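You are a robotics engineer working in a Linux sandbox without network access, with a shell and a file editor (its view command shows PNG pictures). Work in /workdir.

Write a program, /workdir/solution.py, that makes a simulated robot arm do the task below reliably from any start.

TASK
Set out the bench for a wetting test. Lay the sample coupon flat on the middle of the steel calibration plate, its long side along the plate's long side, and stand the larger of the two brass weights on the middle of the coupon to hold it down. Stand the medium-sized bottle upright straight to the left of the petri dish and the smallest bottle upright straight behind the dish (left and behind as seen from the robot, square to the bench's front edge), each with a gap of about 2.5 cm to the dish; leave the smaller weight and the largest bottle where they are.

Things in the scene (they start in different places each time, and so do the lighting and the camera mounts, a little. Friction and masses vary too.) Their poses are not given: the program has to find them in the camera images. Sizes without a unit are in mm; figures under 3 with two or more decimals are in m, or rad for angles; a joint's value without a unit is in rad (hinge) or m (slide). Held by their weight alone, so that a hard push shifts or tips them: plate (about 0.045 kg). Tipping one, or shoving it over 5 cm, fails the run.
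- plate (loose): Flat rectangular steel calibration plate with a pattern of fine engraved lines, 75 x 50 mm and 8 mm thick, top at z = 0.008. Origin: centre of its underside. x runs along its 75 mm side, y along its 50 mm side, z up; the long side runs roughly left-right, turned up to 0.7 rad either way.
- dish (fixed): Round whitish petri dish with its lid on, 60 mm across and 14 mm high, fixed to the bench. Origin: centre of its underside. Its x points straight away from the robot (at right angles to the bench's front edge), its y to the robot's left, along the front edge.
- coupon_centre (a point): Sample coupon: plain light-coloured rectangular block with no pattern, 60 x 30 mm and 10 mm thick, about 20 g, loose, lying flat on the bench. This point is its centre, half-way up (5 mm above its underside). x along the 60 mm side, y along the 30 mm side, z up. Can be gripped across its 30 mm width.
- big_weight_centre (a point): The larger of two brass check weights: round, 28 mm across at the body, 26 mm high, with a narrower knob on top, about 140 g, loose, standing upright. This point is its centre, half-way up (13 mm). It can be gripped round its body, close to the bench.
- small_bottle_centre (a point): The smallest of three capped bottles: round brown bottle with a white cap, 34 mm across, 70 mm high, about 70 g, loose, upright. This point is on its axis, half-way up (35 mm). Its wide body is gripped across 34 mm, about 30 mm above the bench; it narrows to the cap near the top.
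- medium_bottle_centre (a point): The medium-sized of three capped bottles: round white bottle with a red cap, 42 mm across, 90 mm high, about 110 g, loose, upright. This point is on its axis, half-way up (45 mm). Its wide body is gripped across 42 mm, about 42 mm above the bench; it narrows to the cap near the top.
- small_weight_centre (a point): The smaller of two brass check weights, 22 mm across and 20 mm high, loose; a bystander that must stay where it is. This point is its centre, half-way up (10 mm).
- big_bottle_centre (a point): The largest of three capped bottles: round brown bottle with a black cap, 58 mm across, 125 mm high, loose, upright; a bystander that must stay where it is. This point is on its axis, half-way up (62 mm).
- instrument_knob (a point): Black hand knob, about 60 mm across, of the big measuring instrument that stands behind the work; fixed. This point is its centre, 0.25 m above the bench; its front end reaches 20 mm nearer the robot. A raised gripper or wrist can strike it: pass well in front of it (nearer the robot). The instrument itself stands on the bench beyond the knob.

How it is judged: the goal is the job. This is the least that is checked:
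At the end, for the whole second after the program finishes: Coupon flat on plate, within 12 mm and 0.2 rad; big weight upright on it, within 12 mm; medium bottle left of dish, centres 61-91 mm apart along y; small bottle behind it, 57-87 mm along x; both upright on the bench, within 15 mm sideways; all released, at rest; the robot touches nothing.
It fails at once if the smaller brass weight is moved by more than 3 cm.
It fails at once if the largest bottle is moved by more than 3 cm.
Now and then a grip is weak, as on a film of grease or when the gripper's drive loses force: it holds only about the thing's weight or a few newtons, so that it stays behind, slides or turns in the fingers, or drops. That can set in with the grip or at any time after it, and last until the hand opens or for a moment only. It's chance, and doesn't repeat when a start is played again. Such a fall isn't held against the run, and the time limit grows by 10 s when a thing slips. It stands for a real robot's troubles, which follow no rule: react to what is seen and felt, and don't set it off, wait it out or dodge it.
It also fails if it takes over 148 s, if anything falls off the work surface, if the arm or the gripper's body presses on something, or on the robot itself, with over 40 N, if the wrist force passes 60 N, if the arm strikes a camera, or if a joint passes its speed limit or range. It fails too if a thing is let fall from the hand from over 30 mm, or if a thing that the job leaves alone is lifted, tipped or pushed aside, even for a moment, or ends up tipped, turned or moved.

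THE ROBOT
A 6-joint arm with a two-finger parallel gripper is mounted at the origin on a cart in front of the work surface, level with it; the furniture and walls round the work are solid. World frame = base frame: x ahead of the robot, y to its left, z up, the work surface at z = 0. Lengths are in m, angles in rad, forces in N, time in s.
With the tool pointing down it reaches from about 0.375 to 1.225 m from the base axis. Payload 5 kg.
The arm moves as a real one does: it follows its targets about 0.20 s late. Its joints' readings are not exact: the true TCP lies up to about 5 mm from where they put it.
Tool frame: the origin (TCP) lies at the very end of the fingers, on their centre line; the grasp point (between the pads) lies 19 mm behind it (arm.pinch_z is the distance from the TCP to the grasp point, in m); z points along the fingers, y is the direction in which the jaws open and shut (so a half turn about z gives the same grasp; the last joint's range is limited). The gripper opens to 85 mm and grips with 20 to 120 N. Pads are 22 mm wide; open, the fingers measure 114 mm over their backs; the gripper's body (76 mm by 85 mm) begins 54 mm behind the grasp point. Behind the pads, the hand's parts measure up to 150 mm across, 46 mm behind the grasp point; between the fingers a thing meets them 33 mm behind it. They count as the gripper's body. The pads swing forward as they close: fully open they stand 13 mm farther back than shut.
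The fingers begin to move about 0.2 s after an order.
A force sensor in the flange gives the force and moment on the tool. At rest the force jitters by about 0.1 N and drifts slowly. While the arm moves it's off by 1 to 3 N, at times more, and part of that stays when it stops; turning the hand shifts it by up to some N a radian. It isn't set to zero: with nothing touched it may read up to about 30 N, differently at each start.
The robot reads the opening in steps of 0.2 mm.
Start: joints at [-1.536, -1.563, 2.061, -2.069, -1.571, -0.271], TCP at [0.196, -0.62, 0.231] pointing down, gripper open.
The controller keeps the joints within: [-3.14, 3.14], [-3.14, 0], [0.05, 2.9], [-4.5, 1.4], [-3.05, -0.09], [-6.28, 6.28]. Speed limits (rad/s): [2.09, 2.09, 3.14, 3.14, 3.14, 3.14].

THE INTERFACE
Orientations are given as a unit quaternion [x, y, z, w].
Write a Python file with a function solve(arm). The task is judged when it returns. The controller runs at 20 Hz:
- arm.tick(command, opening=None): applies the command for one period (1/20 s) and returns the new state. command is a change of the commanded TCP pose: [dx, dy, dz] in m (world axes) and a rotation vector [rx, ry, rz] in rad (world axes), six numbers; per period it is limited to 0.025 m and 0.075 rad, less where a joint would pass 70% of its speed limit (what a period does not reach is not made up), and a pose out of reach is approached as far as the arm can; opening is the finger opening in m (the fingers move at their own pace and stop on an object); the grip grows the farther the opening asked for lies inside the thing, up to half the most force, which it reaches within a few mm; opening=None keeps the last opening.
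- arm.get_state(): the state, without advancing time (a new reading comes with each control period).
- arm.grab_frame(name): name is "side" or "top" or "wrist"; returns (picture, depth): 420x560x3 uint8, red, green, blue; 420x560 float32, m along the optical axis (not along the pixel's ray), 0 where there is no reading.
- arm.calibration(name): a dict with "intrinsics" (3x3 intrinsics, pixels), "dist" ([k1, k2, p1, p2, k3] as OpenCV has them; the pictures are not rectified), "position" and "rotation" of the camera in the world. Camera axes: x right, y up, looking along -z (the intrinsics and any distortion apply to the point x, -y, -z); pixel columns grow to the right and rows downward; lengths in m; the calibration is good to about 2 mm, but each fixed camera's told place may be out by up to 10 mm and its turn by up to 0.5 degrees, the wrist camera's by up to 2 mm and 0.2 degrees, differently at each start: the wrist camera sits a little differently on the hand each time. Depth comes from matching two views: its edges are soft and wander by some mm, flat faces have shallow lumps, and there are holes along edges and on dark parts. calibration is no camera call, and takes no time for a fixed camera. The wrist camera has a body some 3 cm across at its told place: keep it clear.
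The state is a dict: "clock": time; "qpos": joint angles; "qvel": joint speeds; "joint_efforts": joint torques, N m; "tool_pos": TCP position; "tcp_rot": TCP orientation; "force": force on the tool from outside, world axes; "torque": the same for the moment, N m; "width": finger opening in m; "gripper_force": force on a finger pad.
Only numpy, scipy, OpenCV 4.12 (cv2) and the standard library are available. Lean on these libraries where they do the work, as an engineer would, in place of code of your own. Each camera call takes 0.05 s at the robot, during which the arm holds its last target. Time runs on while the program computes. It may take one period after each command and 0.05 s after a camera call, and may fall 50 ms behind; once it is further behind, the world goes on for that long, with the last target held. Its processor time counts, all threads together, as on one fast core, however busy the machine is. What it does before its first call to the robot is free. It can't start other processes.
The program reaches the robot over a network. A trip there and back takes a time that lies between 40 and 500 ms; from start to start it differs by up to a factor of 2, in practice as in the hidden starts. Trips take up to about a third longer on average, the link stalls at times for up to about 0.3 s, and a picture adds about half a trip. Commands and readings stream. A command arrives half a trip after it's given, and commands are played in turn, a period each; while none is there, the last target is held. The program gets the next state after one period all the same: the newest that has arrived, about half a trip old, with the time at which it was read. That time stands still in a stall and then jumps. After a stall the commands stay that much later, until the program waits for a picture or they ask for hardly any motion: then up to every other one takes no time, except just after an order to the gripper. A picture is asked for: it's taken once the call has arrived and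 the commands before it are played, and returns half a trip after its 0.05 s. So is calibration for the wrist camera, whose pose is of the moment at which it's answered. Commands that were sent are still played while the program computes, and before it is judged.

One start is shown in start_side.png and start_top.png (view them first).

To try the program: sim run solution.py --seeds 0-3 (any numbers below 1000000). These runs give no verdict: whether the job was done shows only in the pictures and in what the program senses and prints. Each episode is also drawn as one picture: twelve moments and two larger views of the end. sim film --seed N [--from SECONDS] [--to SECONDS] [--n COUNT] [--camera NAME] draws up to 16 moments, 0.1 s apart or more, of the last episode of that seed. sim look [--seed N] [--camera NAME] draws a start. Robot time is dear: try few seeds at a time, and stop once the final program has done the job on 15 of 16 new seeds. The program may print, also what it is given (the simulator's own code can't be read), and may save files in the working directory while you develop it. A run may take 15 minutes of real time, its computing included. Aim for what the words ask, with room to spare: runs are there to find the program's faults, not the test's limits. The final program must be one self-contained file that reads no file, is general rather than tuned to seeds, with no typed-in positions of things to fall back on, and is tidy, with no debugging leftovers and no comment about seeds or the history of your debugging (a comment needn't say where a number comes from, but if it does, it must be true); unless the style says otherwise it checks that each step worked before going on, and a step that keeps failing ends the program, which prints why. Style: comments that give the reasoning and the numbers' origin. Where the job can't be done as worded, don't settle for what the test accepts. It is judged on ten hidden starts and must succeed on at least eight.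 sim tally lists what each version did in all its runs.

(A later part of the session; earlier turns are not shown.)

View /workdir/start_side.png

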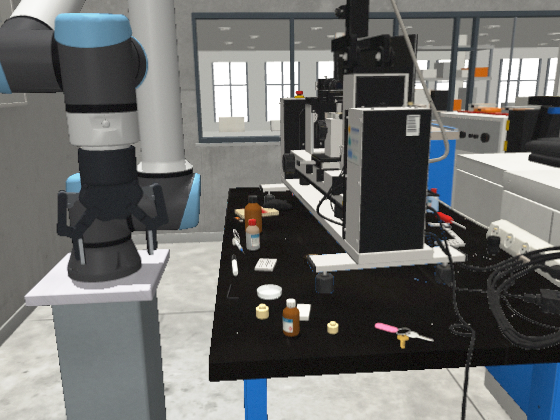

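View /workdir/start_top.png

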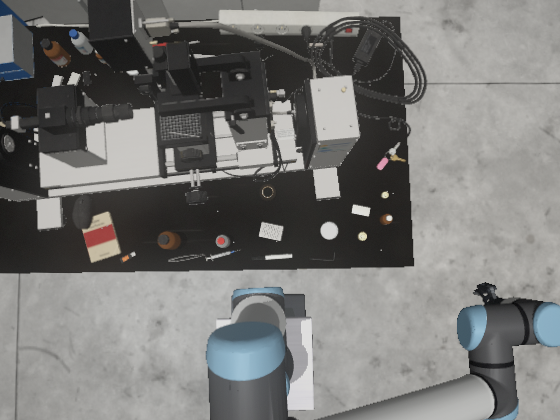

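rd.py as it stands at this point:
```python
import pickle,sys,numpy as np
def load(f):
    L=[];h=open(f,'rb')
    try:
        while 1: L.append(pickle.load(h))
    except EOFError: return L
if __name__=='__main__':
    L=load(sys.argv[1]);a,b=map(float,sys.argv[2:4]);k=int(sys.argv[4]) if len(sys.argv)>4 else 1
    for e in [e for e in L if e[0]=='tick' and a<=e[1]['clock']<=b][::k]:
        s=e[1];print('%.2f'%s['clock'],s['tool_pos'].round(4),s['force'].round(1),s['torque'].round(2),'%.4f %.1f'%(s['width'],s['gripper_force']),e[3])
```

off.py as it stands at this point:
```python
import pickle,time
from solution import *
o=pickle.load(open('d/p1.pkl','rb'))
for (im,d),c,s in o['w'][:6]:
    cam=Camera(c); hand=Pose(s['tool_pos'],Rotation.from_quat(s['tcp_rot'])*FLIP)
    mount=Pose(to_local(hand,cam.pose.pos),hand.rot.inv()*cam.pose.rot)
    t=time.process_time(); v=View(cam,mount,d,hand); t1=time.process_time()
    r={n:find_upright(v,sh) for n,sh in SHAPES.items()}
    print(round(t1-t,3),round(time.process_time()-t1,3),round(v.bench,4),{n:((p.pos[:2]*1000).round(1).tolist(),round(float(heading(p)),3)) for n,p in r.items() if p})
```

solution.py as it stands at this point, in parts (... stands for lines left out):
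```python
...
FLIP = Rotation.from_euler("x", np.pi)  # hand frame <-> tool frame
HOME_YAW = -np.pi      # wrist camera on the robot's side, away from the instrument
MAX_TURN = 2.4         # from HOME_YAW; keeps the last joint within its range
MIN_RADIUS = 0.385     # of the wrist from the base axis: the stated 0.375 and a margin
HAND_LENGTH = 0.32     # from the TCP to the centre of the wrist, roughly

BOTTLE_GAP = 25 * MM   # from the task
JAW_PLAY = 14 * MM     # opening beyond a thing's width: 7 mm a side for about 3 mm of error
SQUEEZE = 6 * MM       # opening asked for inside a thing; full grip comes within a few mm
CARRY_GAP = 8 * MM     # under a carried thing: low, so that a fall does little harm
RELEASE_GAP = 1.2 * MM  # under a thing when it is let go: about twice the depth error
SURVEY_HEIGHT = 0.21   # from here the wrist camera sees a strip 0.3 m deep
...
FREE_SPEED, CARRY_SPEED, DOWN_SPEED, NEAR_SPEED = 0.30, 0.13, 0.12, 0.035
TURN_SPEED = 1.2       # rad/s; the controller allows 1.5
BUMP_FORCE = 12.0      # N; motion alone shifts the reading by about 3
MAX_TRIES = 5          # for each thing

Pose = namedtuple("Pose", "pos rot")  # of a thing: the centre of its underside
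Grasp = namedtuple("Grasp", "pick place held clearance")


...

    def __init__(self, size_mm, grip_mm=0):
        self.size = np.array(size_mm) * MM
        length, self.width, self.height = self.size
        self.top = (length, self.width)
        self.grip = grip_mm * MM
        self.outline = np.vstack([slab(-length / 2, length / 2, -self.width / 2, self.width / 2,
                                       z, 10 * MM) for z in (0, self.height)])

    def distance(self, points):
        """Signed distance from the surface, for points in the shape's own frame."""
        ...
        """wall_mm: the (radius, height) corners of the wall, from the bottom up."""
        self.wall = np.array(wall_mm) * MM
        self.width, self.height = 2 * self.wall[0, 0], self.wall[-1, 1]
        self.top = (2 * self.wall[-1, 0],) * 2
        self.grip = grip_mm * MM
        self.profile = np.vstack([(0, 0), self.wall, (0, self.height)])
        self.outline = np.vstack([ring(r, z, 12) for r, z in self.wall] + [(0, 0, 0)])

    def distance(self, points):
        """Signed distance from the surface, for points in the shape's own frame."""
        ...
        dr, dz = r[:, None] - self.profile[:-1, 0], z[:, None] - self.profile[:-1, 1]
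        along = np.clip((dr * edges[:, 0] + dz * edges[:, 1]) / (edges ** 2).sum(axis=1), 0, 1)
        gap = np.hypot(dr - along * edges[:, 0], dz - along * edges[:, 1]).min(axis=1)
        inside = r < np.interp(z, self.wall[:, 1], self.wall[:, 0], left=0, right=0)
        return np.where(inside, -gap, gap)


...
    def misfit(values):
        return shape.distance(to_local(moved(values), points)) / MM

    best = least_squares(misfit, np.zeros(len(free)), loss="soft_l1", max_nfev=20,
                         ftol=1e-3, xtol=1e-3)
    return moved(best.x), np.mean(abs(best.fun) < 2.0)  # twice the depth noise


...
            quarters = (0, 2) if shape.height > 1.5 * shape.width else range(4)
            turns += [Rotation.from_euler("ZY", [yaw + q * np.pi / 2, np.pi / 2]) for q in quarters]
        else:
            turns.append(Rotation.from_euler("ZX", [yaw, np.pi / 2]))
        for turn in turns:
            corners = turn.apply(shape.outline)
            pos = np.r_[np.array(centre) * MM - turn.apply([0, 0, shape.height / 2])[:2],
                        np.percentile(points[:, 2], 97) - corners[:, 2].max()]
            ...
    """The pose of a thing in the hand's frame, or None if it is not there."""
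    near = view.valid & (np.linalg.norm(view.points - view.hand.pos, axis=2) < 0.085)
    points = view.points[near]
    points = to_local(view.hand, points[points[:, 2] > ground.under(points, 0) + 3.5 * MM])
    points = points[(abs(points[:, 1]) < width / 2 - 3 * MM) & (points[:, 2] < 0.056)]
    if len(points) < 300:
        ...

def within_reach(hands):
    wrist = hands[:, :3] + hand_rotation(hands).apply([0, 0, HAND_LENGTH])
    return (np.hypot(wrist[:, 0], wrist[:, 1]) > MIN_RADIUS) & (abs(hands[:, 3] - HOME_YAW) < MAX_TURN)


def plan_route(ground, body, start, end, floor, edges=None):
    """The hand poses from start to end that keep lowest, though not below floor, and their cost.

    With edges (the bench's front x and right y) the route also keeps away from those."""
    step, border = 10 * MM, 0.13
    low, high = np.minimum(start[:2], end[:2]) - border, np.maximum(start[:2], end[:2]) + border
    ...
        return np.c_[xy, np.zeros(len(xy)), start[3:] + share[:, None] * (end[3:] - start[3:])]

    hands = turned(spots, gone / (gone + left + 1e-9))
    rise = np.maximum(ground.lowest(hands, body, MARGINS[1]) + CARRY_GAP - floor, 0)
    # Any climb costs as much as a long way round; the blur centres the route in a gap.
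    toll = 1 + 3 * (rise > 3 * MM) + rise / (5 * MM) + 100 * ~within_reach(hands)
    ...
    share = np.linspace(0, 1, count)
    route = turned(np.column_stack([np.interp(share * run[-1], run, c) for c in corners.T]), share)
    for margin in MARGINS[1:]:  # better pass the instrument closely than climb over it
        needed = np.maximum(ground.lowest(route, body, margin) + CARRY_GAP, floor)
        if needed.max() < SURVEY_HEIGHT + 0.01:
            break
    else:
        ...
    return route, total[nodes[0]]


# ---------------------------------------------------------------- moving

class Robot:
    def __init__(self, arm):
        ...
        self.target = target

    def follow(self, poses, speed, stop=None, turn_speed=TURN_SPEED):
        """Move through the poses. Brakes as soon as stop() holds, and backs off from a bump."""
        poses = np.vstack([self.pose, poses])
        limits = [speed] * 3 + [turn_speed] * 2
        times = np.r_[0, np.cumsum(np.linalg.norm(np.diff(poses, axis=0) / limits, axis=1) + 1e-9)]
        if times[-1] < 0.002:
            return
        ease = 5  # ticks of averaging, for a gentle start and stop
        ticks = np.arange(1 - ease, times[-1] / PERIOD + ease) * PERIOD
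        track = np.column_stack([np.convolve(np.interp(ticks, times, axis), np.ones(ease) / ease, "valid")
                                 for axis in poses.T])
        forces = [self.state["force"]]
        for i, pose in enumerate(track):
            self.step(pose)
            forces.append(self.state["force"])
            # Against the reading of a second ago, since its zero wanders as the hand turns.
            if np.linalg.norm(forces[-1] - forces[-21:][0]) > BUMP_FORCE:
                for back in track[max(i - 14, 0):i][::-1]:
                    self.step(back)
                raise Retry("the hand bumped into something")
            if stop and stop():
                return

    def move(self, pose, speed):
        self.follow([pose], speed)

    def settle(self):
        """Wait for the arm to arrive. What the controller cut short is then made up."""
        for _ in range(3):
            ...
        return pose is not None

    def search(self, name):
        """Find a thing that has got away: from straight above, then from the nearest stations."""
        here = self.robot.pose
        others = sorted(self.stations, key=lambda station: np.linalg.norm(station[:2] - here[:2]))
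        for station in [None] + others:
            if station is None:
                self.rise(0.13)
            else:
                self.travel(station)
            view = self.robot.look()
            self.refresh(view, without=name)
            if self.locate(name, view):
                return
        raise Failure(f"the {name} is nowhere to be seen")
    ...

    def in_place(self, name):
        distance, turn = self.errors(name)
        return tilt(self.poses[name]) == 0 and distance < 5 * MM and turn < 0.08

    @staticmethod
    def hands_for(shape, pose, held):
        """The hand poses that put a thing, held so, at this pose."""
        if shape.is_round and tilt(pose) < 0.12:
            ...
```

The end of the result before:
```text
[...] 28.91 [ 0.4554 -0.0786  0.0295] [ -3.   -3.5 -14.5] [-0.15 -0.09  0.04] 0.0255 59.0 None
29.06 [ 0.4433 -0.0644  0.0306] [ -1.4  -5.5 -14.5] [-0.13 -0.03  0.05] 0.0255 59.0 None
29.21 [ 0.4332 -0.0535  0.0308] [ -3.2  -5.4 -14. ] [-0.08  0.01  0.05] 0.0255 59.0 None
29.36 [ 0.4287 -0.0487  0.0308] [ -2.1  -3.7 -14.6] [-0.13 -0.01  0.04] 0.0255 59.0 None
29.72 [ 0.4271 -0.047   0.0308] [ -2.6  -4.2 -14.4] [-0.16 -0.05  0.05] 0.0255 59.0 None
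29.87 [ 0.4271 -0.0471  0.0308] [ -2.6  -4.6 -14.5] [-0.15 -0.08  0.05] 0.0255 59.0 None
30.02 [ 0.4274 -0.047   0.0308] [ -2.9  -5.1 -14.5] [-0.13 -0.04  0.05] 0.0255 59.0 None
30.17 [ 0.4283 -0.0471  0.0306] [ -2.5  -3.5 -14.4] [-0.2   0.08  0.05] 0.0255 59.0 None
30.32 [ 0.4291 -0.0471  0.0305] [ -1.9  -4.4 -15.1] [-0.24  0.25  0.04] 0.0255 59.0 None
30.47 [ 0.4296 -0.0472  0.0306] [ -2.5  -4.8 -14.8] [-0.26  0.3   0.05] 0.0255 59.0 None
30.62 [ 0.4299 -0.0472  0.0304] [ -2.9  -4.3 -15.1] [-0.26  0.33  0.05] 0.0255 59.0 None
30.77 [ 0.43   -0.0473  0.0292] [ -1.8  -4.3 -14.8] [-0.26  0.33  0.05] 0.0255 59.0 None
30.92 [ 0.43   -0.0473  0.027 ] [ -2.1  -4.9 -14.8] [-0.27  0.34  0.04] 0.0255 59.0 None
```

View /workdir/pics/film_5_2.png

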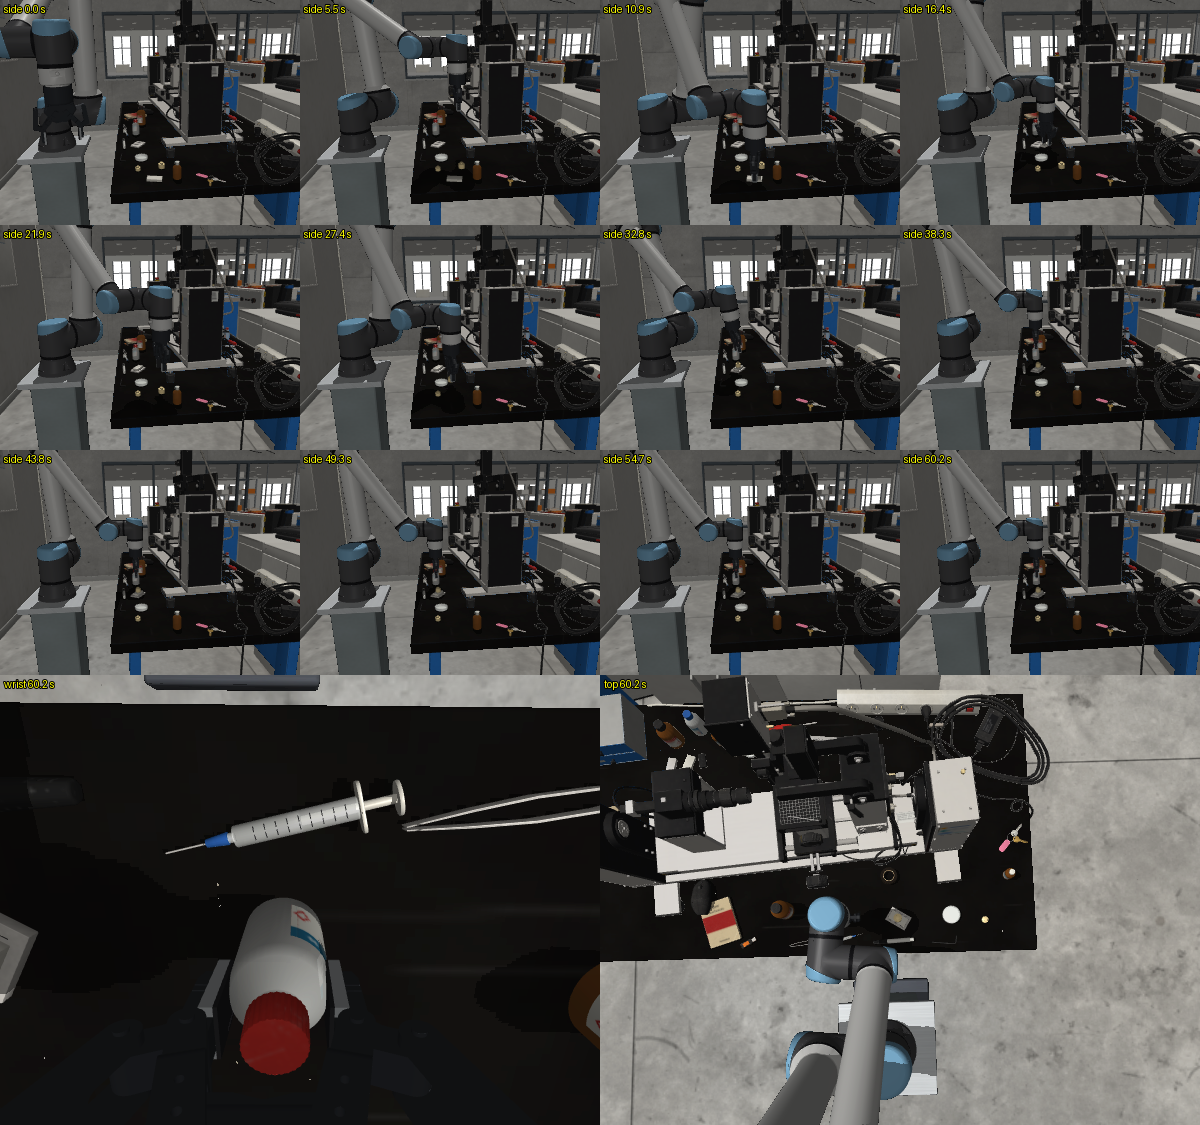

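```bash
cd /workdir; cat > views.py <<'E'
from rd import load
from solution import *
def views(f):
    L=load(f); out=[]; s0=L[0][1]
    c=[e[2] for e in L if e[0]=='cal' and e[1]=='wrist'][0]; cam=Camera(c)
    H=lambda s:Pose(s['tool_pos'],Rotation.from_quat(s['tcp_rot'])*FLIP)
    hand=H(s0); mount=Pose(to_local(hand,cam.pose.pos),hand.rot.inv()*cam.pose.rot)
    for i,e in enumerate(L[:-1]):
        if e[0]=='frame' and e[1]=='wrist':
            s=L[i+1][1]; out.append((s['clock'],e[2][0],lambda d=e[2][1],s=s:View(cam,mount,d,H(s)),s))
    return out
def at(V,t): return min(V,key=lambda v:abs(v[0]-t))
def side(V,ts,fn='m.png'):
    cols=[]
    for t in ts:
        t,im,v,s=at(V,t); v=v()
        p=to_local(v.hand,v.points[v.valid]); c=im[v.valid]; m=(abs(p[:,1])<s['width']/2-.003)&(abs(p[:,0])<.047)&(p[:,2]<.056)
        I=np.full((660,560,3),70,np.uint8); I[::60]=100; I[:,40::60]=100
        for q,k in zip(p[m],c[m]): cv2.circle(I,(int(280+q[0]*6000),int(360-q[2]*6000)),0,[int(x) for x in k[::-1]],-1)
        cols.append(np.vstack([im[...,::-1],I]))
    cv2.imwrite(fn,np.hstack(cols))
E
python3 -c "
from views import *
side(views('d/r_16686.pkl'),[12.7,25.9,29.6,32.7])"
```

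View /workdir/m.png

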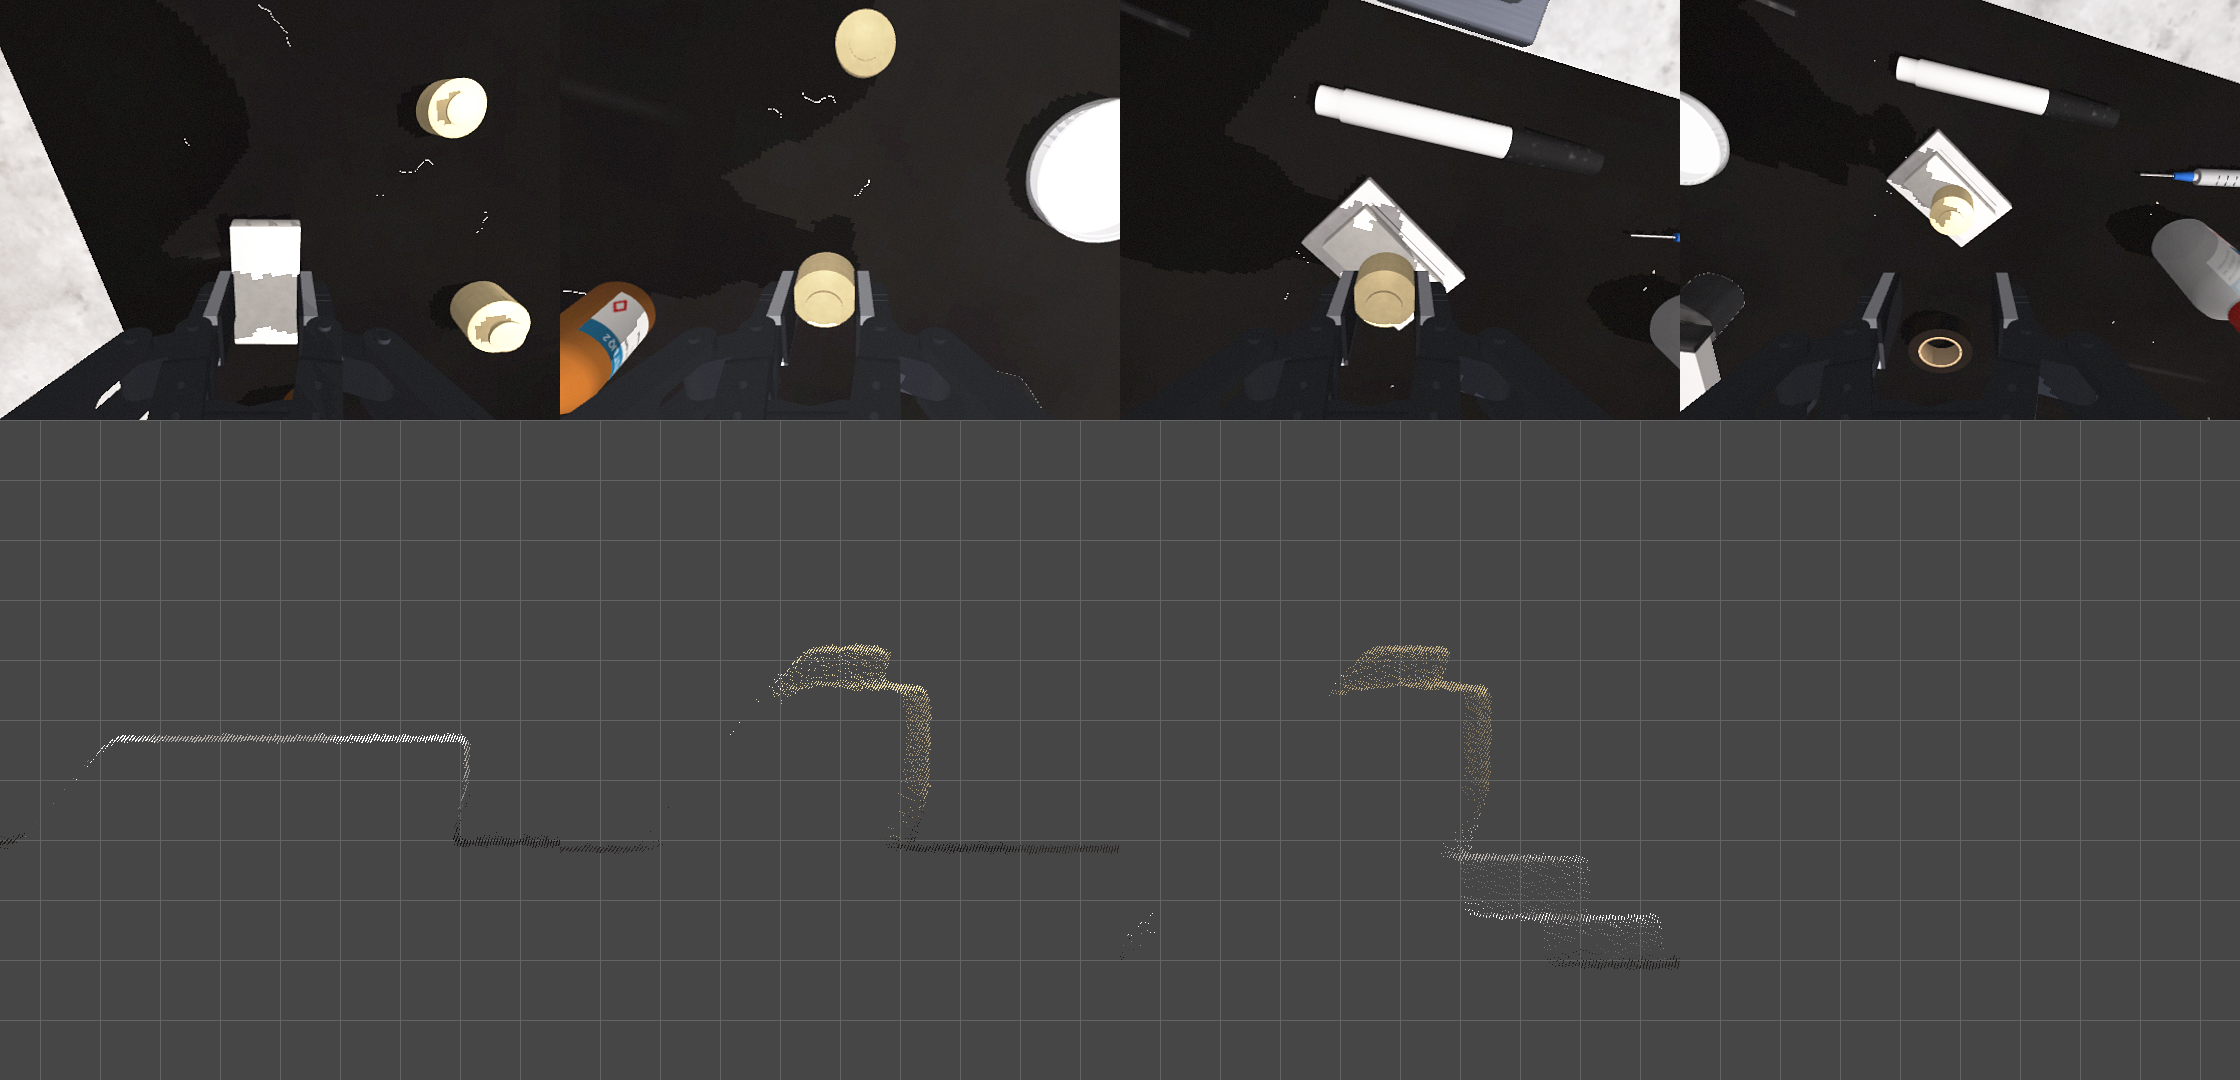

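```bash
cd /workdir; python3 - <<'E'
s=open('solution.py').read()
def rep(a,b,n=1):
    global s
    assert s.count(a)==n,(a,s.count(a)); s=s.replace(a,b)
rep('''    best = least_squares(misfit, np.zeros(len(free)), loss="soft_l1", max_nfev=20,
                         ftol=1e-3, xtol=1e-3)
    return moved(best.x), np.mean(abs(best.fun) < 2.0)  # twice the depth noise''',
'''    values = np.zeros(len(free))
    for loss in ("soft_l1", "arctan"):  # first pull in from afar, then ignore stray points
        best = least_squares(misfit, values, loss=loss, max_nfev=15, ftol=1e-3, xtol=1e-3)
        values = best.x
    return moved(values), np.mean(abs(best.fun) < 2.0)  # twice the depth noise''')
rep('''        else:
            turns.append(Rotation.from_euler("ZX", [yaw, np.pi / 2]))
''','')
rep('''        if not 0.5 < max(size) * MM / max(shape.top[0], shape.width, shape.height) < 1.4 \\
                and not 0.7 < max(size) * MM / shape.width < 1.4:
            continue
''','''        if not 0.7 * shape.width < max(size) * MM < 1.5 * shape.length:
            continue
''')
rep('''        length, self.width, self.height = self.size
        self.top = (length, self.width)
        self.grip = grip_mm * MM
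        self.outline = np.vstack([slab(-length / 2, length / 2, -self.width / 2, self.width / 2,
                                       z, 10 * MM) for z in (0, self.height)])
''','''        self.length, self.width, self.height = self.size
        self.top = (self.length, self.width)
        self.grip = grip_mm * MM
        x, y, _ = self.size / 2
        self.outline = np.vstack([slab(-x, x, -y, y, z, 10 * MM) for z in (0, self.height)])
''')
rep('''        self.top = (2 * self.wall[-1, 0],) * 2
''','''        self.length = max(self.width, self.height)
        self.top = (2 * self.wall[-1, 0],) * 2
''')
rep('''        self.outline = np.vstack([ring(r, z, 12) for r, z in self.wall] + [(0, 0, 0)])
''','''        levels = np.union1d(self.wall[:, 1], np.arange(0, self.height, 20 * MM))
        self.outline = np.vstack([ring(self.radius(z), z, 12) for z in levels] + [(0, 0, 0)])

    def radius(self, z):
        return np.interp(z, self.wall[:, 1], self.wall[:, 0], left=0, right=0)
''')
rep('''        inside = r < np.interp(z, self.wall[:, 1], self.wall[:, 0], left=0, right=0)
        return np.where(inside, -gap, gap)''','''        return np.where(r < self.radius(z), -gap, gap)''')
rep("ground.under(points, 0) + 3.5 * MM","ground.under(points, 5 * MM) + 3 * MM")
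rep("def plan_route(ground, body, start, end, floor, edges=None):","def plan_route(ground, body, start, end, floor, gap, edges=None):")
rep('''    With edges (the bench's front x and right y) the route also keeps away from those."""''','''    gap is left over whatever is passed. With edges (the bench's front x and right y) the route
    also keeps away from those."""''')
rep("MARGINS[1]) + CARRY_GAP - floor","MARGINS[1]) + gap - floor")
rep("margin) + CARRY_GAP, floor)","margin) + gap, floor)")
rep("if needed.max() < SURVEY_HEIGHT + 0.01:","if needed.max() < max(floor, SURVEY_HEIGHT) + 0.01:")
rep('''        forces = [self.state["force"]]
        for i''','''        # Straight up there is nothing to hit, and the force does change: closing fingers press a
        # thing onto the bench with some 10 N, which lifting takes away.
        guarded = not (np.allclose(poses[:, :2], poses[0, :2]) and poses[-1, 2] > poses[0, 2])
        forces = [self.state["force"]]
        for i''')
rep("if np.linalg.norm(forces[-1]","if guarded and np.linalg.norm(forces[-1]")
rep('''"""Move through the poses. Brakes as soon as stop() holds, and backs off from a bump."""''','''"""Move through the poses, and back off from a bump. False if stop() cut the move short."""''')
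rep('''        if times[-1] < 0.002:
            return
''','''        if times[-1] < 0.002:
            return True
''')
rep('''            if stop and stop():
                return

    def move(self, pose, speed):
        self.follow([pose], speed)
''','''            if stop and stop():
                return False
        return True

    def move(self, pose, speed):
        self.follow([pose], speed)
''')
rep('Grasp = namedtuple("Grasp", "pick place held clearance")','Grasp = namedtuple("Grasp", "goal held pick place room")  # held: the thing in the hand\'s frame')
a=s.index("    @staticmethod\n    def hands_for")
s=s[:a]+'''    def in_the_way(self, name):
        """The weight has to come off a coupon that is to be moved."""
        weight, coupon = self.poses["big weight"], self.poses["coupon"]
        on_top = SHAPES["coupon"].distance(to_local(coupon, weight.pos[None]))[0] < 3 * MM
        return name == "coupon" and on_top

    def free_spots(self, name, near, ground):
        """Spots of bare bench with room for a thing, well within its edges, the nearest first."""
        radius = (SHAPES[name].length if tilt(self.poses[name]) > LYING or not SHAPES[name].is_round
                  else SHAPES[name].width) / 2
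        spots = near[:2] + np.mgrid[-8:9, -12:13].reshape(2, -1).T * 0.02
        spots = spots[(ground.under(spots, radius + 10 * MM) == 0) & (spots > self.edges + 0.06).all(axis=1)]
        return spots[np.argsort(np.linalg.norm(spots - near[:2], axis=1))]

    def plan_move(self, name, aside=False):
        """How to bring a thing a step nearer its goal, or just aside."""
        shape, pose, ground = SHAPES[name], self.poses[name], self.ground(without=name)
        middle = to_world(pose, [0, 0, shape.height / 2])
        if tilt(pose) < LYING:
            goals = ([upright(*spot) for spot in self.free_spots(name, middle, ground)[:40]] if aside
                     else [self.goal(name, self.poses)])
            options = (plan_grasp(shape, pose, goal, standing_holds(shape), ground) for goal in goals)
        else:
            options = self.plan_raising(shape, pose, self.free_spots(name, middle, ground)[:40], ground)
        grasp = next(filter(None, options), None)
        if not grasp:
            raise Retry(f"there is no room for the hand at the {name} or where it is to go")
        return grasp

    @staticmethod
    def plan_raising(shape, pose, spots, ground):
        """Ways to stand a fallen thing up: grip it leaning 45 degrees one way, and put it down
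        leaning the other. If the hand cannot lean where it lies, first lay it along the bench."""
        leaning = lying_holds(shape, np.pi / 4)
        for spot in spots:
            yield plan_grasp(shape, pose, upright(*spot), leaning, ground)
        for spot in spots:
            for side in (1, -1):
                along = Pose(np.r_[spot - [0, side * shape.height / 2], shape.width / 2],
                             Rotation.from_euler("ZY", [side * np.pi / 2, np.pi / 2]))
                if plan_grasp(shape, along, upright(*spot), leaning, ground):
                    yield plan_grasp(shape, pose, along, lying_holds(shape, 0), ground)

    def carry_route(self, name, held, start, end, ground):
        load = to_world(held, SHAPES[name].outline)
        body = np.vstack([hand_points(SHAPES[name].width), load])
        floor = CARRY_GAP - max(hand_rotation(hand).apply(body)[:, 2].min() for hand in (start, end))
        return plan_route(ground, body, start, end, floor, CARRY_GAP, self.edges)

    def plan_order(self):
        """The order with the roomiest grasps and the lowest routes: moved things block others."""
        @cache
        def cost(name, before):
            poses = dict(self.poses)
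            for moved in JOBS:
                if moved in before:
                    poses[moved] = self.goal(moved, poses)
            shape, ground = SHAPES[name], self.ground(name, poses)
            grasp = plan_grasp(shape, poses[name], self.goal(name, poses), standing_holds(shape)[:1], ground)
            if not grasp:
                return 1000
            return 0.015 / grasp.room + self.carry_route(name, grasp.held, grasp.pick, grasp.place, ground)[1]

        orders = [o for o in permutations(JOBS) if o.index("coupon") < o.index("big weight")]
        return min(orders, key=lambda o: sum(cost(n, frozenset(o[:i])) for i, n in enumerate(o)))

    # ---- handling

    def rise(self, z):
        if z > self.robot.pose[2]:
            self.robot.move(at_height(self.robot.pose, z), FREE_SPEED)

    def travel(self, hand):
        """Take the empty hand over everything to a pose, or to above it if that is too low."""
        start = self.robot.pose
        route, _ = plan_route(self.ground(), hand_points(self.opening), start, hand,
                              min(start[2], hand[2]), FREE_GAP)
        route[:, 2] = np.maximum(route[:, 2], np.linspace(start[2], hand[2], len(route)))
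        self.rise(route[0, 2])
        self.robot.follow(route, FREE_SPEED)

    def hover_over(self, name, yaw):
        """A hand pose clear of a thing, high enough for the camera to see it past the fingers."""
        corners = to_world(self.poses[name], SHAPES[name].outline)
        return np.r_[corners[:, :2].mean(axis=0), max(0.10, corners[:, 2].max() + 0.035), yaw, 0]

    def pick(self, name, aside):
        """Measure a thing from close above, and grip it."""
        robot, shape = self.robot, SHAPES[name]
        for _ in range(3):
            grasp = self.plan_move(name, aside)
            self.travel(self.hover_over(name, grasp.pick[3]))
            self.opening = shape.width + JAW_PLAY
            robot.hold(1, self.opening)
            was_lying = tilt(self.poses[name]) > LYING
            if not self.locate(name, robot.look()):
                raise Retry(f"the {name} is not where it was")
            pick = hand_for(shape, self.poses[name], grasp.held, grasp.pick[3])
            if np.linalg.norm(pick[:3] - grasp.pick[:3]) < 3 * MM and abs(pick - grasp.pick)[3:].max() < 0.1:
                break
        else:
            raise Retry(f"the {name} does not lie still")
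        robot.set_jaws(self.opening)
        if abs(pick[4]) > 0.1:
            self.travel(at_height(pick, robot.pose[2]))
        robot.follow([at_height(pick, robot.pose[2] - 10 * MM), at_height(pick, pick[2] + 12 * MM)], DOWN_SPEED)
        robot.move(pick, NEAR_SPEED)
        robot.settle()
        width = robot.set_jaws(shape.width - SQUEEZE)
        if not -5 * MM < width - shape.width < 3 * MM:  # a firm grip reads about 2.5 mm under
            raise Retry(f"the fingers closed to {width / MM:.0f} mm on the {name}")
        return grasp._replace(pick=pick)

    def is_holding(self, name):
        return SHAPES[name].width - SQUEEZE + 1 * MM < self.robot.state["width"] < self.opening - 2 * MM

    def check_hold(self, name, expected, ground):
        """Look at the thing in the hand. Returns its pose there, and whether the grip is weak."""
        robot, shape = self.robot, SHAPES[name]
        view = robot.look()
        held = self.is_holding(name) and find_held(view, shape, robot.state["width"], expected, ground)
        if not held:
            raise Retry(f"the {name} has slipped out of the fingers")
        print("   held", held.pos.round(4), held.rot.as_rotvec().round(3), round(robot.state["width"], 4), round(robot.state["gripper_force"]), round(view.bench, 4))
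        middle = np.array([0, 0, shape.height / 2])
        centre = to_world(held, middle)
        shift = np.linalg.norm((centre - to_world(expected, middle))[[0, 2]])
        turn = (held.rot * expected.rot.inv()).magnitude()
        if turn < 0.06:  # no more than the fit's noise
            held = Pose(centre - expected.rot.apply(middle), expected.rot)
        force = robot.state["gripper_force"]
        weak = shift > 3.5 * MM or turn > 0.1 or force < WEAK_GRIP
        if weak:
            self.say(f"weak grip on the {name}: slid {shift / MM:.0f} mm, turned {turn:.2f} rad, {force:.0f} N")
        return held, weak

    def spot_below(self, name, held, goal, ground):
        """Where the held thing would stand if put straight down, or None if that is not bare bench."""
        shape, hand = SHAPES[name], self.robot.pose
        now = Pose(to_world(hand_frame(hand), held.pos), hand_rotation(hand) * held.rot)
        if tilt(goal) > LYING or tilt(now) > LYING:
            return None
        spot = upright(*now.pos[:2], 0, heading(now))
        bare = ground.under(to_world(spot, shape.outline), 5 * MM).max() == 0
        room = ground.clearance(hand_for(shape, spot, held, hand[3]), hand_points(self.opening))[0]
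        return spot if bare and room else None

    def carry(self, name, grasp):
        """Take the gripped thing to just over its goal; if the grip is weak, only to where it is
        safe to put it down and grip anew. Returns that place and how the thing is held."""
        robot, shape, ground = self.robot, SHAPES[name], self.ground(without=name)
        robot.move(at_height(grasp.pick, grasp.pick[2] + CARRY_GAP), NEAR_SPEED)
        held, arrived = grasp.held, False
        for _ in range(6):
            held, weak = self.check_hold(name, held, ground)
            place = hand_for(shape, grasp.goal, held, grasp.place[3])
            if arrived and abs(place[4] - robot.pose[4]) < 0.3:
                return grasp.goal, held
            if weak and (spot := self.spot_below(name, held, grasp.goal, ground)):
                return spot, held
            route, _ = self.carry_route(name, held, robot.pose, place, ground)
            self.say(f"carry {name}: room {grasp.room} yaw {grasp.pick[3:].round(2)} {grasp.place[3:].round(2)} z {route[:, 2].min():.3f} {route[:, 2].max():.3f}")
            width, force = robot.state["width"], robot.state["gripper_force"]

            def slipping():
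                return abs(robot.state["width"] - width) > 1.5 * MM or robot.state["gripper_force"] < force / 2

            arrived = robot.follow(route[:1], DOWN_SPEED, slipping) \\
                and robot.follow(route, CARRY_SPEED, slipping, turn_speed=0.9) \\
                and robot.follow([at_height(place, place[2] + CARRY_GAP)], DOWN_SPEED / 2, slipping)
        raise Retry(f"the {name} keeps slipping")

    def set_down(self, name, spot, held):
        """Lower the thing to just above what it is to stand on, and let go."""
        robot = self.robot
        hand = hand_for(SHAPES[name], spot, held, robot.pose[3])
        hand[2] += RELEASE_GAP
        robot.follow([at_height(hand, max(robot.pose[2], hand[2]))], DOWN_SPEED / 2, turn_speed=0.5)
        # With the grip eased, a thing that lands early slides in the fingers instead of jamming.
        robot.hold(5, SHAPES[name].width - EASED_SQUEEZE)
        robot.move(hand, NEAR_SPEED / 2)
        robot.settle()
        print("   eased", robot.state["gripper_force"], robot.state["width"])
        robot.set_jaws(self.opening)
        self.poses[name] = spot

    def transfer(self, name, aside=False):
        grasp = self.pick(name, aside)
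        self.set_down(name, *self.carry(name, grasp))
        hover = self.hover_over(name, self.robot.pose[3])
        self.rise(hover[2])
        if abs(self.robot.pose[4]) > 0.1:
            self.travel(hover)
        view = self.robot.look()
        self.refresh(view, without=name)
        if not self.locate(name, view):
            raise Retry(f"the {name} is not where it was put")
        distance, turn = self.errors(name)
        self.say(f"{name} put down {distance / MM:.1f} mm and {turn:.2f} rad from its place")

    def recover(self, name):
        """Free the hand after a try has gone wrong, and find the thing again."""
        robot = self.robot
        if self.is_holding(name):  # never let it fall far: first feel for what is below
            start = robot.state["force"][2]
            robot.hold(5, SHAPES[name].width - EASED_SQUEEZE)
            reach = np.vstack([hand_points(self.opening), [0, 0, -SHAPES[name].grip - CARRY_GAP]])
            lowest = self.ground(without=name).lowest(robot.pose, reach, 2.5 * MM)[0] + 3 * MM
            if lowest < robot.pose[2]:
                robot.follow([at_height(robot.pose, lowest)], NEAR_SPEED / 3,
                             stop=lambda: robot.state["force"][2] > start + 4)
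            robot.set_jaws(self.opening)
        self.rise(SEARCH_HEIGHT)  # before opening, as the thing may stand just outside a finger
        robot.set_jaws(self.opening)
        self.search(name)

    def inspect(self):
        """Look over the finished work, since a later slip may have knocked something."""
        for names in sorted((JOBS[:2], JOBS[2:]), key=lambda pair: self.distance_to(pair[0])):
            middle = np.mean([self.poses[name].pos[:2] for name in names], axis=0)
            self.travel(np.r_[middle, 0.15, HOME_YAW, 0])
            view = self.robot.look()
            self.refresh(view)
            for name in [name for name in names if not self.locate(name, view)]:
                self.search(name)

    def distance_to(self, name):
        return np.linalg.norm(self.poses[name].pos[:2] - self.robot.pose[:2])

    def run(self):
        self.survey()
        order = self.plan_order()
        self.say(f"order: {', '.join(order)}")
        tries = dict.fromkeys(JOBS, 0)
        while True:
            if all(map(self.in_place, JOBS)):
                self.inspect()
            name = next((name for name in order if not self.in_place(name)), None)
            if name is None:
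                break
            tries[name] += 1
            if tries[name] > MAX_TRIES:
                raise Failure(f"the {name} is not in place after {MAX_TRIES} tries")
            aside = self.in_the_way(name)
            name = "big weight" if aside else name
            try:
                self.transfer(name, aside)
            except Retry as trouble:
                self.say(str(trouble))
                self.recover(name)
        self.say("the bench is set out; off by (mm): "
                 + ", ".join(f"{name} {self.errors(name)[0] / MM:.1f}" for name in JOBS))


def solve(arm):
    job = Job(arm)
    try:
        job.run()
    except (Failure, Retry) as trouble:
        job.say(f"giving up: {trouble}")
'''
rep('''            was_lying = tilt(self.poses[name]) > LYING
''','')
rep('''        return tilt(self.poses[name]) == 0 and distance < 5 * MM and turn < 0.08
''','''        return tilt(self.poses[name]) == 0 and distance < 6 * MM and turn < 0.1  # half of what is allowed
''')
a=s.index("        here = self.robot.pose\n        others"); b=s.index("            view = self.robot.look()\n            self.refresh(view, without=name)\n            if self.locate")
s=s[:a]+'''        here = self.robot.pose
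        others = sorted(self.stations, key=lambda station: np.linalg.norm(station[:2] - here[:2]))
        for station in [np.r_[here[:4], 0]] + others:
            self.travel(station)
'''+s[b:]
rep('''"""Find a thing that has got away: from straight above, then from the nearest stations."""''','''"""Find a thing that has got away: from where the hand is, then from the nearest stations."""''')
rep('''# ---------------------------------------------------------------- moving
''','''# ---------------------------------------------------------------- grasps

def standing_holds(shape):
    """Ways to hold a standing thing, the best first. The others serve in a tight spot."""
    shifts = (0,) if shape.is_round else (0, 15 * MM, -15 * MM)
    return [upright(x, 0, -shape.grip - higher) for higher in (0, 3 * MM) for x in shifts]


def lying_holds(shape, lean):
    """The two ways to hold a round thing that lies on its side, leaning so far towards its top."""
    tips = 3.5 * MM + 0.012 * np.sin(lean)  # over the bench, allowing for the pads' corners
    along = max(0.4 * shape.height, 12 * MM)
    holds = []
    for side in (1, -1):
        rot = Rotation.from_euler("y", side * (np.pi / 2 - lean))
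        holds.append(Pose(-rot.apply([side * (shape.width / 2 - tips), 0, along]), rot))
    return holds


def hands_for(shape, pose, held, yaws=None):
    """The hand poses that put a thing, held so, at this pose."""
    axis, inside = pose.rot.apply([0, 0, 1]), held.rot.apply([0, 0, 1])
    if not shape.is_round:
        yaws = heading(pose) + np.pi * np.arange(-3, 2)
    elif tilt(pose) > 0.12:
        yaws = heading(pose, 2) + np.pi * np.arange(-3, 2)
    elif yaws is None:
        yaws = HOME_YAW + np.radians(np.arange(-120, 121, 15))
    leans = np.arctan2(axis[0] * np.cos(yaws) + axis[1] * np.sin(yaws), axis[2]) \\
        - np.arctan2(inside[0], inside[2])
    hands = np.c_[np.zeros((len(yaws), 3)), yaws, leans]
    hands[:, :3] = pose.pos - hand_rotation(hands).apply(held.pos)
    return hands


def hand_for(shape, pose, held, yaw):
    """That one of hands_for which is nearest to a yaw."""
    hands = hands_for(shape, pose, held, np.array([yaw]))
    return hands[abs(hands[:, 3] - yaw).argmin()]


def plan_grasp(shape, pose, goal, holds, ground):
    """The first hold that fits, with its roomiest hand poses to pick and to place; or None."""
    body = hand_points(shape.width + JAW_PLAY)
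    for held in holds:
        picks = hands_for(shape, pose, held)
        if not (pick_room := ground.clearance(picks, body)).any():
            continue
        places = hands_for(shape, goal, held)
        room = np.minimum.outer(pick_room, ground.clearance(places, body))
        # Between near equals, turn little and keep the camera towards the robot.
        effort = abs(np.subtract.outer(picks[:, 3], places[:, 3])) \\
            + np.add.outer(abs(picks[:, 3] - HOME_YAW), abs(places[:, 3] - HOME_YAW)) / 2
        merit = np.where(room > 0, np.sqrt(room / MM) - 0.3 * effort, -np.inf)
        i, j = np.unravel_index(merit.argmax(), room.shape)
        if room[i, j] > 0:
            return Grasp(goal, held, picks[i], places[j], room[i, j])
    return None


# ---------------------------------------------------------------- moving
''')
rep('''    return (np.hypot(wrist[:, 0], wrist[:, 1]) > MIN_RADIUS) & (abs(hands[:, 3] - HOME_YAW) < MAX_TURN)''','''    return (np.hypot(wrist[:, 0], wrist[:, 1]) > MIN_RADIUS) \\
        & (abs(hands[:, 3] - HOME_YAW) < MAX_TURN) & (abs(hands[:, 4]) < MAX_LEAN)''')
rep('''MIN_RADIUS =''','''MAX_LEAN = 1.0         # keeps the wrist off the bench
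MIN_RADIUS =''')
rep('''CARRY_GAP = 8''','''EASED_SQUEEZE = 1.8 * MM  # for putting down
WEAK_GRIP = 25.0       # N; a sound grip reads about 60
FREE_GAP = 20 * MM     # under the empty hand
CARRY_GAP = 8''')
rep('''MARGINS = ''','''SEARCH_HEIGHT = 0.14   # above the tallest bottle
LYING = 0.8            # rad of tilt beyond which a thing lies on its side
MARGINS = ''')
rep("MAX_TRIES = 5 ","MAX_TRIES = 6 ")
open('solution.py','w').write(s)
E
python3 - <<'E'
from views import *
V=views('d/r_16686.pkl')
P={'plate':upright(.429,-.048,0,1.01),'coupon':upright(.429,-.048,.008,1.01)}
for t,n in ((12.7,'coupon'),(25.9,'big weight'),(29.6,'big weight')):
    _,im,v,s=at(V,t);h=find_held(v(),SHAPES[n],s['width'],upright(0,0,-SHAPES[n].grip),HeightMap().with_things(P));print(h.pos.round(4),h.rot.as_rotvec().round(3))
for h in lying_holds(SHAPES['medium bottle'],np.pi/4):
    print(hands_for(SHAPES['medium bottle'],Pose(np.array([.5,0,.021]),Rotation.from_euler('ZY',[1.57,np.pi/2])),h).round(3))
E
python3 off.py; cat solution.py harness.txt > dev.py; sim run dev.py --seeds 2-5
```

```text
[ 0.0011  0.     -0.0031] [ 0.    -0.001  0.   ]
[ 0.0008  0.0002 -0.0042] [ 0.    -0.024  0.   ]
0.046 0.306 -0.0 {'dish': ([436.3, -227.2], 1.259), 'coupon': ([475.5, -428.0], 2.915), 'big weight': ([516.5, -328.1], 1.563), 'small weight': ([415.2, -338.4], 0.826), 'small bottle': ([564.3, -425.2], 3.099)}
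0.037 0.269 -0.0004 {'dish': ([435.5, -227.7], 1.073), 'coupon': ([474.9, -429.2], 2.933), 'big weight': ([516.3, -328.5], 3.139), 'small weight': ([414.9, -339.7], 3.118)}
0.033 0.238 -0.0004 {'plate': ([429.4, -50.1], 1.01), 'dish': ([434.6, -228.7], 2.19), 'big weight': ([515.2, -329.3], 0.556), 'small weight': ([414.9, -339.9], 1.603)}
0.044 0.143 -0.0005 {'plate': ([428.7, -50.3], 1.012), 'medium bottle': ([424.6, 129.4], 0.92)}
0.046 0.142 -0.0004 {'plate': ([427.4, -51.2], 1.016), 'medium bottle': ([424.0, 129.6], 3.091)}
0.046 0.049 -0.0004 {}
seed 2: ran (60.46 s, 0.7 s of it while the program computed)
  peaks (forces smoothed over 0.04 s; joint_speed as a share of its limit): {'wrist_N': 35.18, 'joint_speed': 0.39}
  printed:
    d/r_16686.pkl
       6.3 s  small weight at [ 0.417 -0.339]
       6.3 s  dish at [ 0.438 -0.227]
       6.3 s  small bottle at [ 0.566 -0.425]
       6.3 s  big weight at [ 0.518 -0.328]
       6.3 s  coupon at [ 0.477 -0.428]
       6.3 s  plate at [ 0.429 -0.048]
       6.3 s  medium bottle at [0.425 0.131]
       6.3 s  order: coupon, big weight, medium bottle, small bottle
       held [ 0.0009  0.     -0.0031] [0. 0. 0.] 0.028 59 0.0007
      12.7 s  carry coupon: room 0.015 yaw [-3.35  0.  ] [-2.11 -0.  ] z 0.011 0.031
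       held [ 0.0009  0.     -0.0031] [0.    0.003 0.   ] 0.028 59 -0.0001
       eased 46.24215602874756 0.028424
      20.2 s  coupon put down 1.9 mm and 0.01 rad from its place
       held [ 0.0007  0.0003 -0.0042] [ 0.    -0.018  0.   ] 0.0255 59 0.0007
      26.0 s  carry big weight: room 0.015 yaw [-2.88 -0.  ] [-2.88 -0.  ] z 0.012 0.030
       held [ 0.001   0.0003 -0.0042] [ 0.    -0.034  0.   ] 0.0255 59 -0.0
       eased 34.25279249291634 0.026296
      32.4 s  big weight put down 2.8 mm and 0.00 rad from its place
       held [ 0.0001 -0.     -0.0403] [ 0.    -0.002  0.   ] 0.0392 60 0.0001
      37.4 s  carry medium bottle: room 0.015 yaw [-3.14 -0.  ] [-3.14 -0.  ] z 0.048 0.048
       held [ 0.0002 -0.0001 -0.0402] [ 0.    -0.002  0.   ] 0.0392 60 -0.0
       eased 26.615993049927056 0.04028
      43.8 s  medium bottle put down 2.9 mm and 0.00 rad from its place
       held [ 0.001   0.0004 -0.0233] [0. 0. 0.] 0.0315 59 0.0009
      49.3 s  carry small bottle: room 0.0025 yaw [-3.14 -0.  ] [-3.14 -0.  ] z 0.031 0.056
       held [ 0.0013  0.0003 -0.0233] [ 0.    -0.005  0.   ] 0.0327 12 -0.0
      53.0 s  weak grip on the small bottle: slid 0 mm, turned 0.01 rad, 12 N
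      54.4 s  the hand bumped into something
      59.1 s  the bench is set out; off by (mm): coupon 1.9, big weight 3.4, medium bottle 3.6, small bottle 1.0
seed 3: ran (57.93 s, 0.78 s of it while the program computed)
  peaks (forces smoothed over 0.04 s; joint_speed as a share of its limit): {'wrist_N': 13.14, 'joint_speed': 0.4}
  printed:
    d/r_05680.pkl
       6.0 s  small weight at [ 0.563 -0.418]
       6.0 s  medium bottle at [ 0.466 -0.428]
       6.0 s  small bottle at [ 0.528 -0.343]
       6.0 s  plate at [ 0.425 -0.24 ]
       6.0 s  big weight at [ 0.415 -0.332]
       6.0 s  dish at [ 0.423 -0.052]
       6.0 s  coupon at [0.409 0.127]
       6.0 s  order: coupon, big weight, medium bottle, small bottle
       held [-0.0001  0.     -0.0031] [0. 0. 0.] 0.0278 59 0.0012
      11.9 s  carry coupon: room 0.01 yaw [-3.36  0.  ] [-4.63  0.  ] z 0.011 0.023
       held [-0.0001  0.     -0.003 ] [0.    0.001 0.   ] 0.0278 59 0.0012
       eased 43.53249192237854 0.028424
      19.2 s  coupon put down 3.9 mm and 0.01 rad from its place
       held [ 0.0004  0.0005 -0.0042] [ 0.    -0.021  0.   ] 0.0252 59 0.0016
      24.9 s  carry big weight: room 0.015 yaw [-3.14 -0.  ] [-3.14 -0.  ] z 0.012 0.030
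       held [ 0.0003  0.0005 -0.0041] [ 0.    -0.017  0.   ] 0.0252 59 0.0012
       eased 27.379853336024098 0.026296
      29.3 s  big weight put down 1.0 mm and 0.00 rad from its place
       held [ 0.0009  0.0006 -0.0402] [0.    0.004 0.   ] 0.0388 60 0.0018
      34.4 s  carry medium bottle: room 0.015 yaw [-3.14 -0.  ] [-3.14 -0.  ] z 0.048 0.056
       held [ 0.0009  0.0005 -0.0402] [0.    0.002 0.   ] 0.0388 60 0.001
       eased 15.341057576115418 0.04028
      42.1 s  medium bottle put down 2.1 mm and 0.00 rad from its place
       held [ 0.001   0.0002 -0.0203] [0.    0.004 0.   ] 0.0312 59 0.0018
      47.8 s  carry small bottle: room 0.015 yaw [-3.4  0. ] [-3.4  0. ] z 0.028 0.028
       held [ 0.0012  0.0003 -0.0203] [0.    0.003 0.   ] 0.0312 59 0.0012
       eased 21.55807876435574 0.032224
      53.9 s  small bottle put down 0.5 mm and 0.00 rad from its place
      56.6 s  the bench is set out; off by (mm): coupon 3.4, big weight 1.0, medium bottle 2.2, small bottle 0.8
seed 4: ran (58.36 s, 0.76 s of it while the program computed)
  peaks (forces smoothed over 0.04 s; joint_speed as a share of its limit): {'wrist_N': 12.71, 'joint_speed': 0.39}
  printed:
    d/r_15850.pkl
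       6.5 s  big weight at [ 0.42  -0.344]
       6.5 s  medium bottle at [ 0.567 -0.412]
       6.5 s  small bottle at [ 0.527 -0.334]
       6.5 s  small weight at [ 0.465 -0.428]
       6.5 s  dish at [ 0.436 -0.242]
       6.5 s  plate at [ 0.444 -0.042]
       6.5 s  coupon at [0.419 0.139]
       6.5 s  order: coupon, big weight, small bottle, medium bottle
       held [ 0.0002  0.     -0.0027] [ 0. -0.  0.] 0.0281 59 -0.0013
      12.4 s  carry coupon: room 0.015 yaw [-3.34  0.  ] [-2.13 -0.  ] z 0.011 0.019
       held [ 0.0004  0.     -0.0027] [0.    0.001 0.   ] 0.0281 59 -0.0015
       eased 50.467641949653625 0.028424
      18.5 s  coupon put down 1.5 mm and 0.00 rad from its place
       held [ 0.0006  0.0006 -0.0039] [ 0.    -0.021  0.   ] 0.0255 59 -0.0009
      24.3 s  carry big weight: room 0.015 yaw [-3.14 -0.  ] [-3.14 -0.  ] z 0.012 0.030
       held [ 0.0006  0.0002 -0.004 ] [ 0.    -0.021  0.   ] 0.0255 59 -0.0015
       eased 34.409911197581096 0.026296
      31.4 s  big weight put down 1.2 mm and 0.00 rad from its place
       held [ 0.0014  0.0004 -0.0202] [ 0.    -0.003  0.   ] 0.0321 59 -0.0008
      36.9 s  carry small bottle: room 0.0025 yaw [-3.4  0. ] [-3.14 -0.  ] z 0.028 0.056
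       held [ 0.0013  0.0005 -0.0202] [ 0.    -0.001  0.   ] 0.0321 59 -0.0014
       eased 44.233130825450644 0.032376
      42.6 s  small bottle put down 4.1 mm and 0.00 rad from its place
       held [ 0.0008  0.0008 -0.0401] [ 0. -0.  0.] 0.0386 60 -0.0006
      47.7 s  carry medium bottle: room 0.015 yaw [-3.14 -0.  ] [-3.14 -0.  ] z 0.048 0.062
       held [ 0.0009  0.0008 -0.0401] [ 0.    -0.002  0.   ] 0.0386 60 -0.0015
       eased 9.78838775656186 0.04028
      54.6 s  medium bottle put down 1.2 mm and 0.00 rad from its place
      57.0 s  the bench is set out; off by (mm): coupon 1.7, big weight 0.8, medium bottle 1.5, small bottle 3.4
seed 5: ran (59.03 s, 0.75 s of it while the program computed)
  peaks (forces smoothed over 0.04 s; joint_speed as a share of its limit): {'wrist_N': 11.78, 'joint_speed': 0.39}
  printed:
    d/r_14634.pkl
       6.0 s  plate at [ 0.422 -0.241]
       6.0 s  coupon at [ 0.473 -0.434]
       6.0 s  small weight at [ 0.41  -0.331]
       6.0 s  big weight at [ 0.57  -0.415]
       6.0 s  medium bottle at [ 0.509 -0.329]
       6.0 s  dish at [ 0.44  -0.028]
       6.0 s  small bottle at [0.431 0.133]
       6.0 s  order: small bottle, medium bottle, coupon, big weight
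       held [ 0.0005  0.0002 -0.0204] [ 0. -0.  0.] 0.0319 59 -0.0001
      11.6 s  carry small bottle: room 0.015 yaw [-3.14 -0.  ] [-3.14 -0.  ] z 0.028 0.028
       held [ 0.0006  0.0002 -0.0204] [ 0.    -0.002  0.   ] 0.0319 59 -0.0
       eased 40.989259995985776 0.032376
      16.7 s  small bottle put down 2.8 mm and 0.00 rad from its place
       held [ 0.0015  0.0001 -0.0407] [ 0.    -0.004  0.   ] 0.0392 60 0.0005
      22.0 s  carry medium bottle: room 0.015 yaw [-3.4  0. ] [-3.4  0. ] z 0.049 0.097
       held [ 0.0015  0.0001 -0.0406] [ 0.    -0.004  0.   ] 0.0392 60 -0.0006
       eased 26.745151507202536 0.04028
      29.5 s  medium bottle put down 0.7 mm and 0.00 rad from its place
       held [ 0.001   0.     -0.0037] [ 0.    -0.001  0.   ] 0.028 59 0.0004
      35.5 s  carry coupon: room 0.015 yaw [-3.35  0.  ] [-1.9 -0. ] z 0.012 0.032
       held [ 0.001   0.     -0.0037] [0.    0.004 0.   ] 0.028 59 -0.0001
       eased 45.611552596092224 0.028424
      41.5 s  coupon put down 2.4 mm and 0.04 rad from its place
       held [ 0.0008  0.0002 -0.0046] [ 0.    -0.011  0.   ] 0.0254 59 0.0007
      47.7 s  carry big weight: room 0.015 yaw [-3.93  0.  ] [-3.93  0.  ] z 0.013 0.033
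       held [ 0.0009 -0.0002 -0.0045] [ 0.    -0.012  0.   ] 0.0254 59 -0.0001
       eased 32.76075174944708 0.026296
      54.6 s  big weight put down 0.5 mm and 0.00 rad from its place
      57.7 s  the bench is set out; off by (mm): coupon 3.0, big weight 0.4, medium bottle 0.4, small bottle 2.6
seed 2 drawn, picture: /workdir/pics/film_9_2.png
seed 3 drawn, picture: /workdir/pics/film_9_3.png
seed 4 drawn, picture: /workdir/pics/film_9_4.png
seed 5 drawn, picture: /workdir/pics/film_9_5.png
4 run
Traceback (most recent call last):
  File "<stdin>", line 5, in <module>
AttributeError: 'NoneType' object has no attribute 'pos'
```

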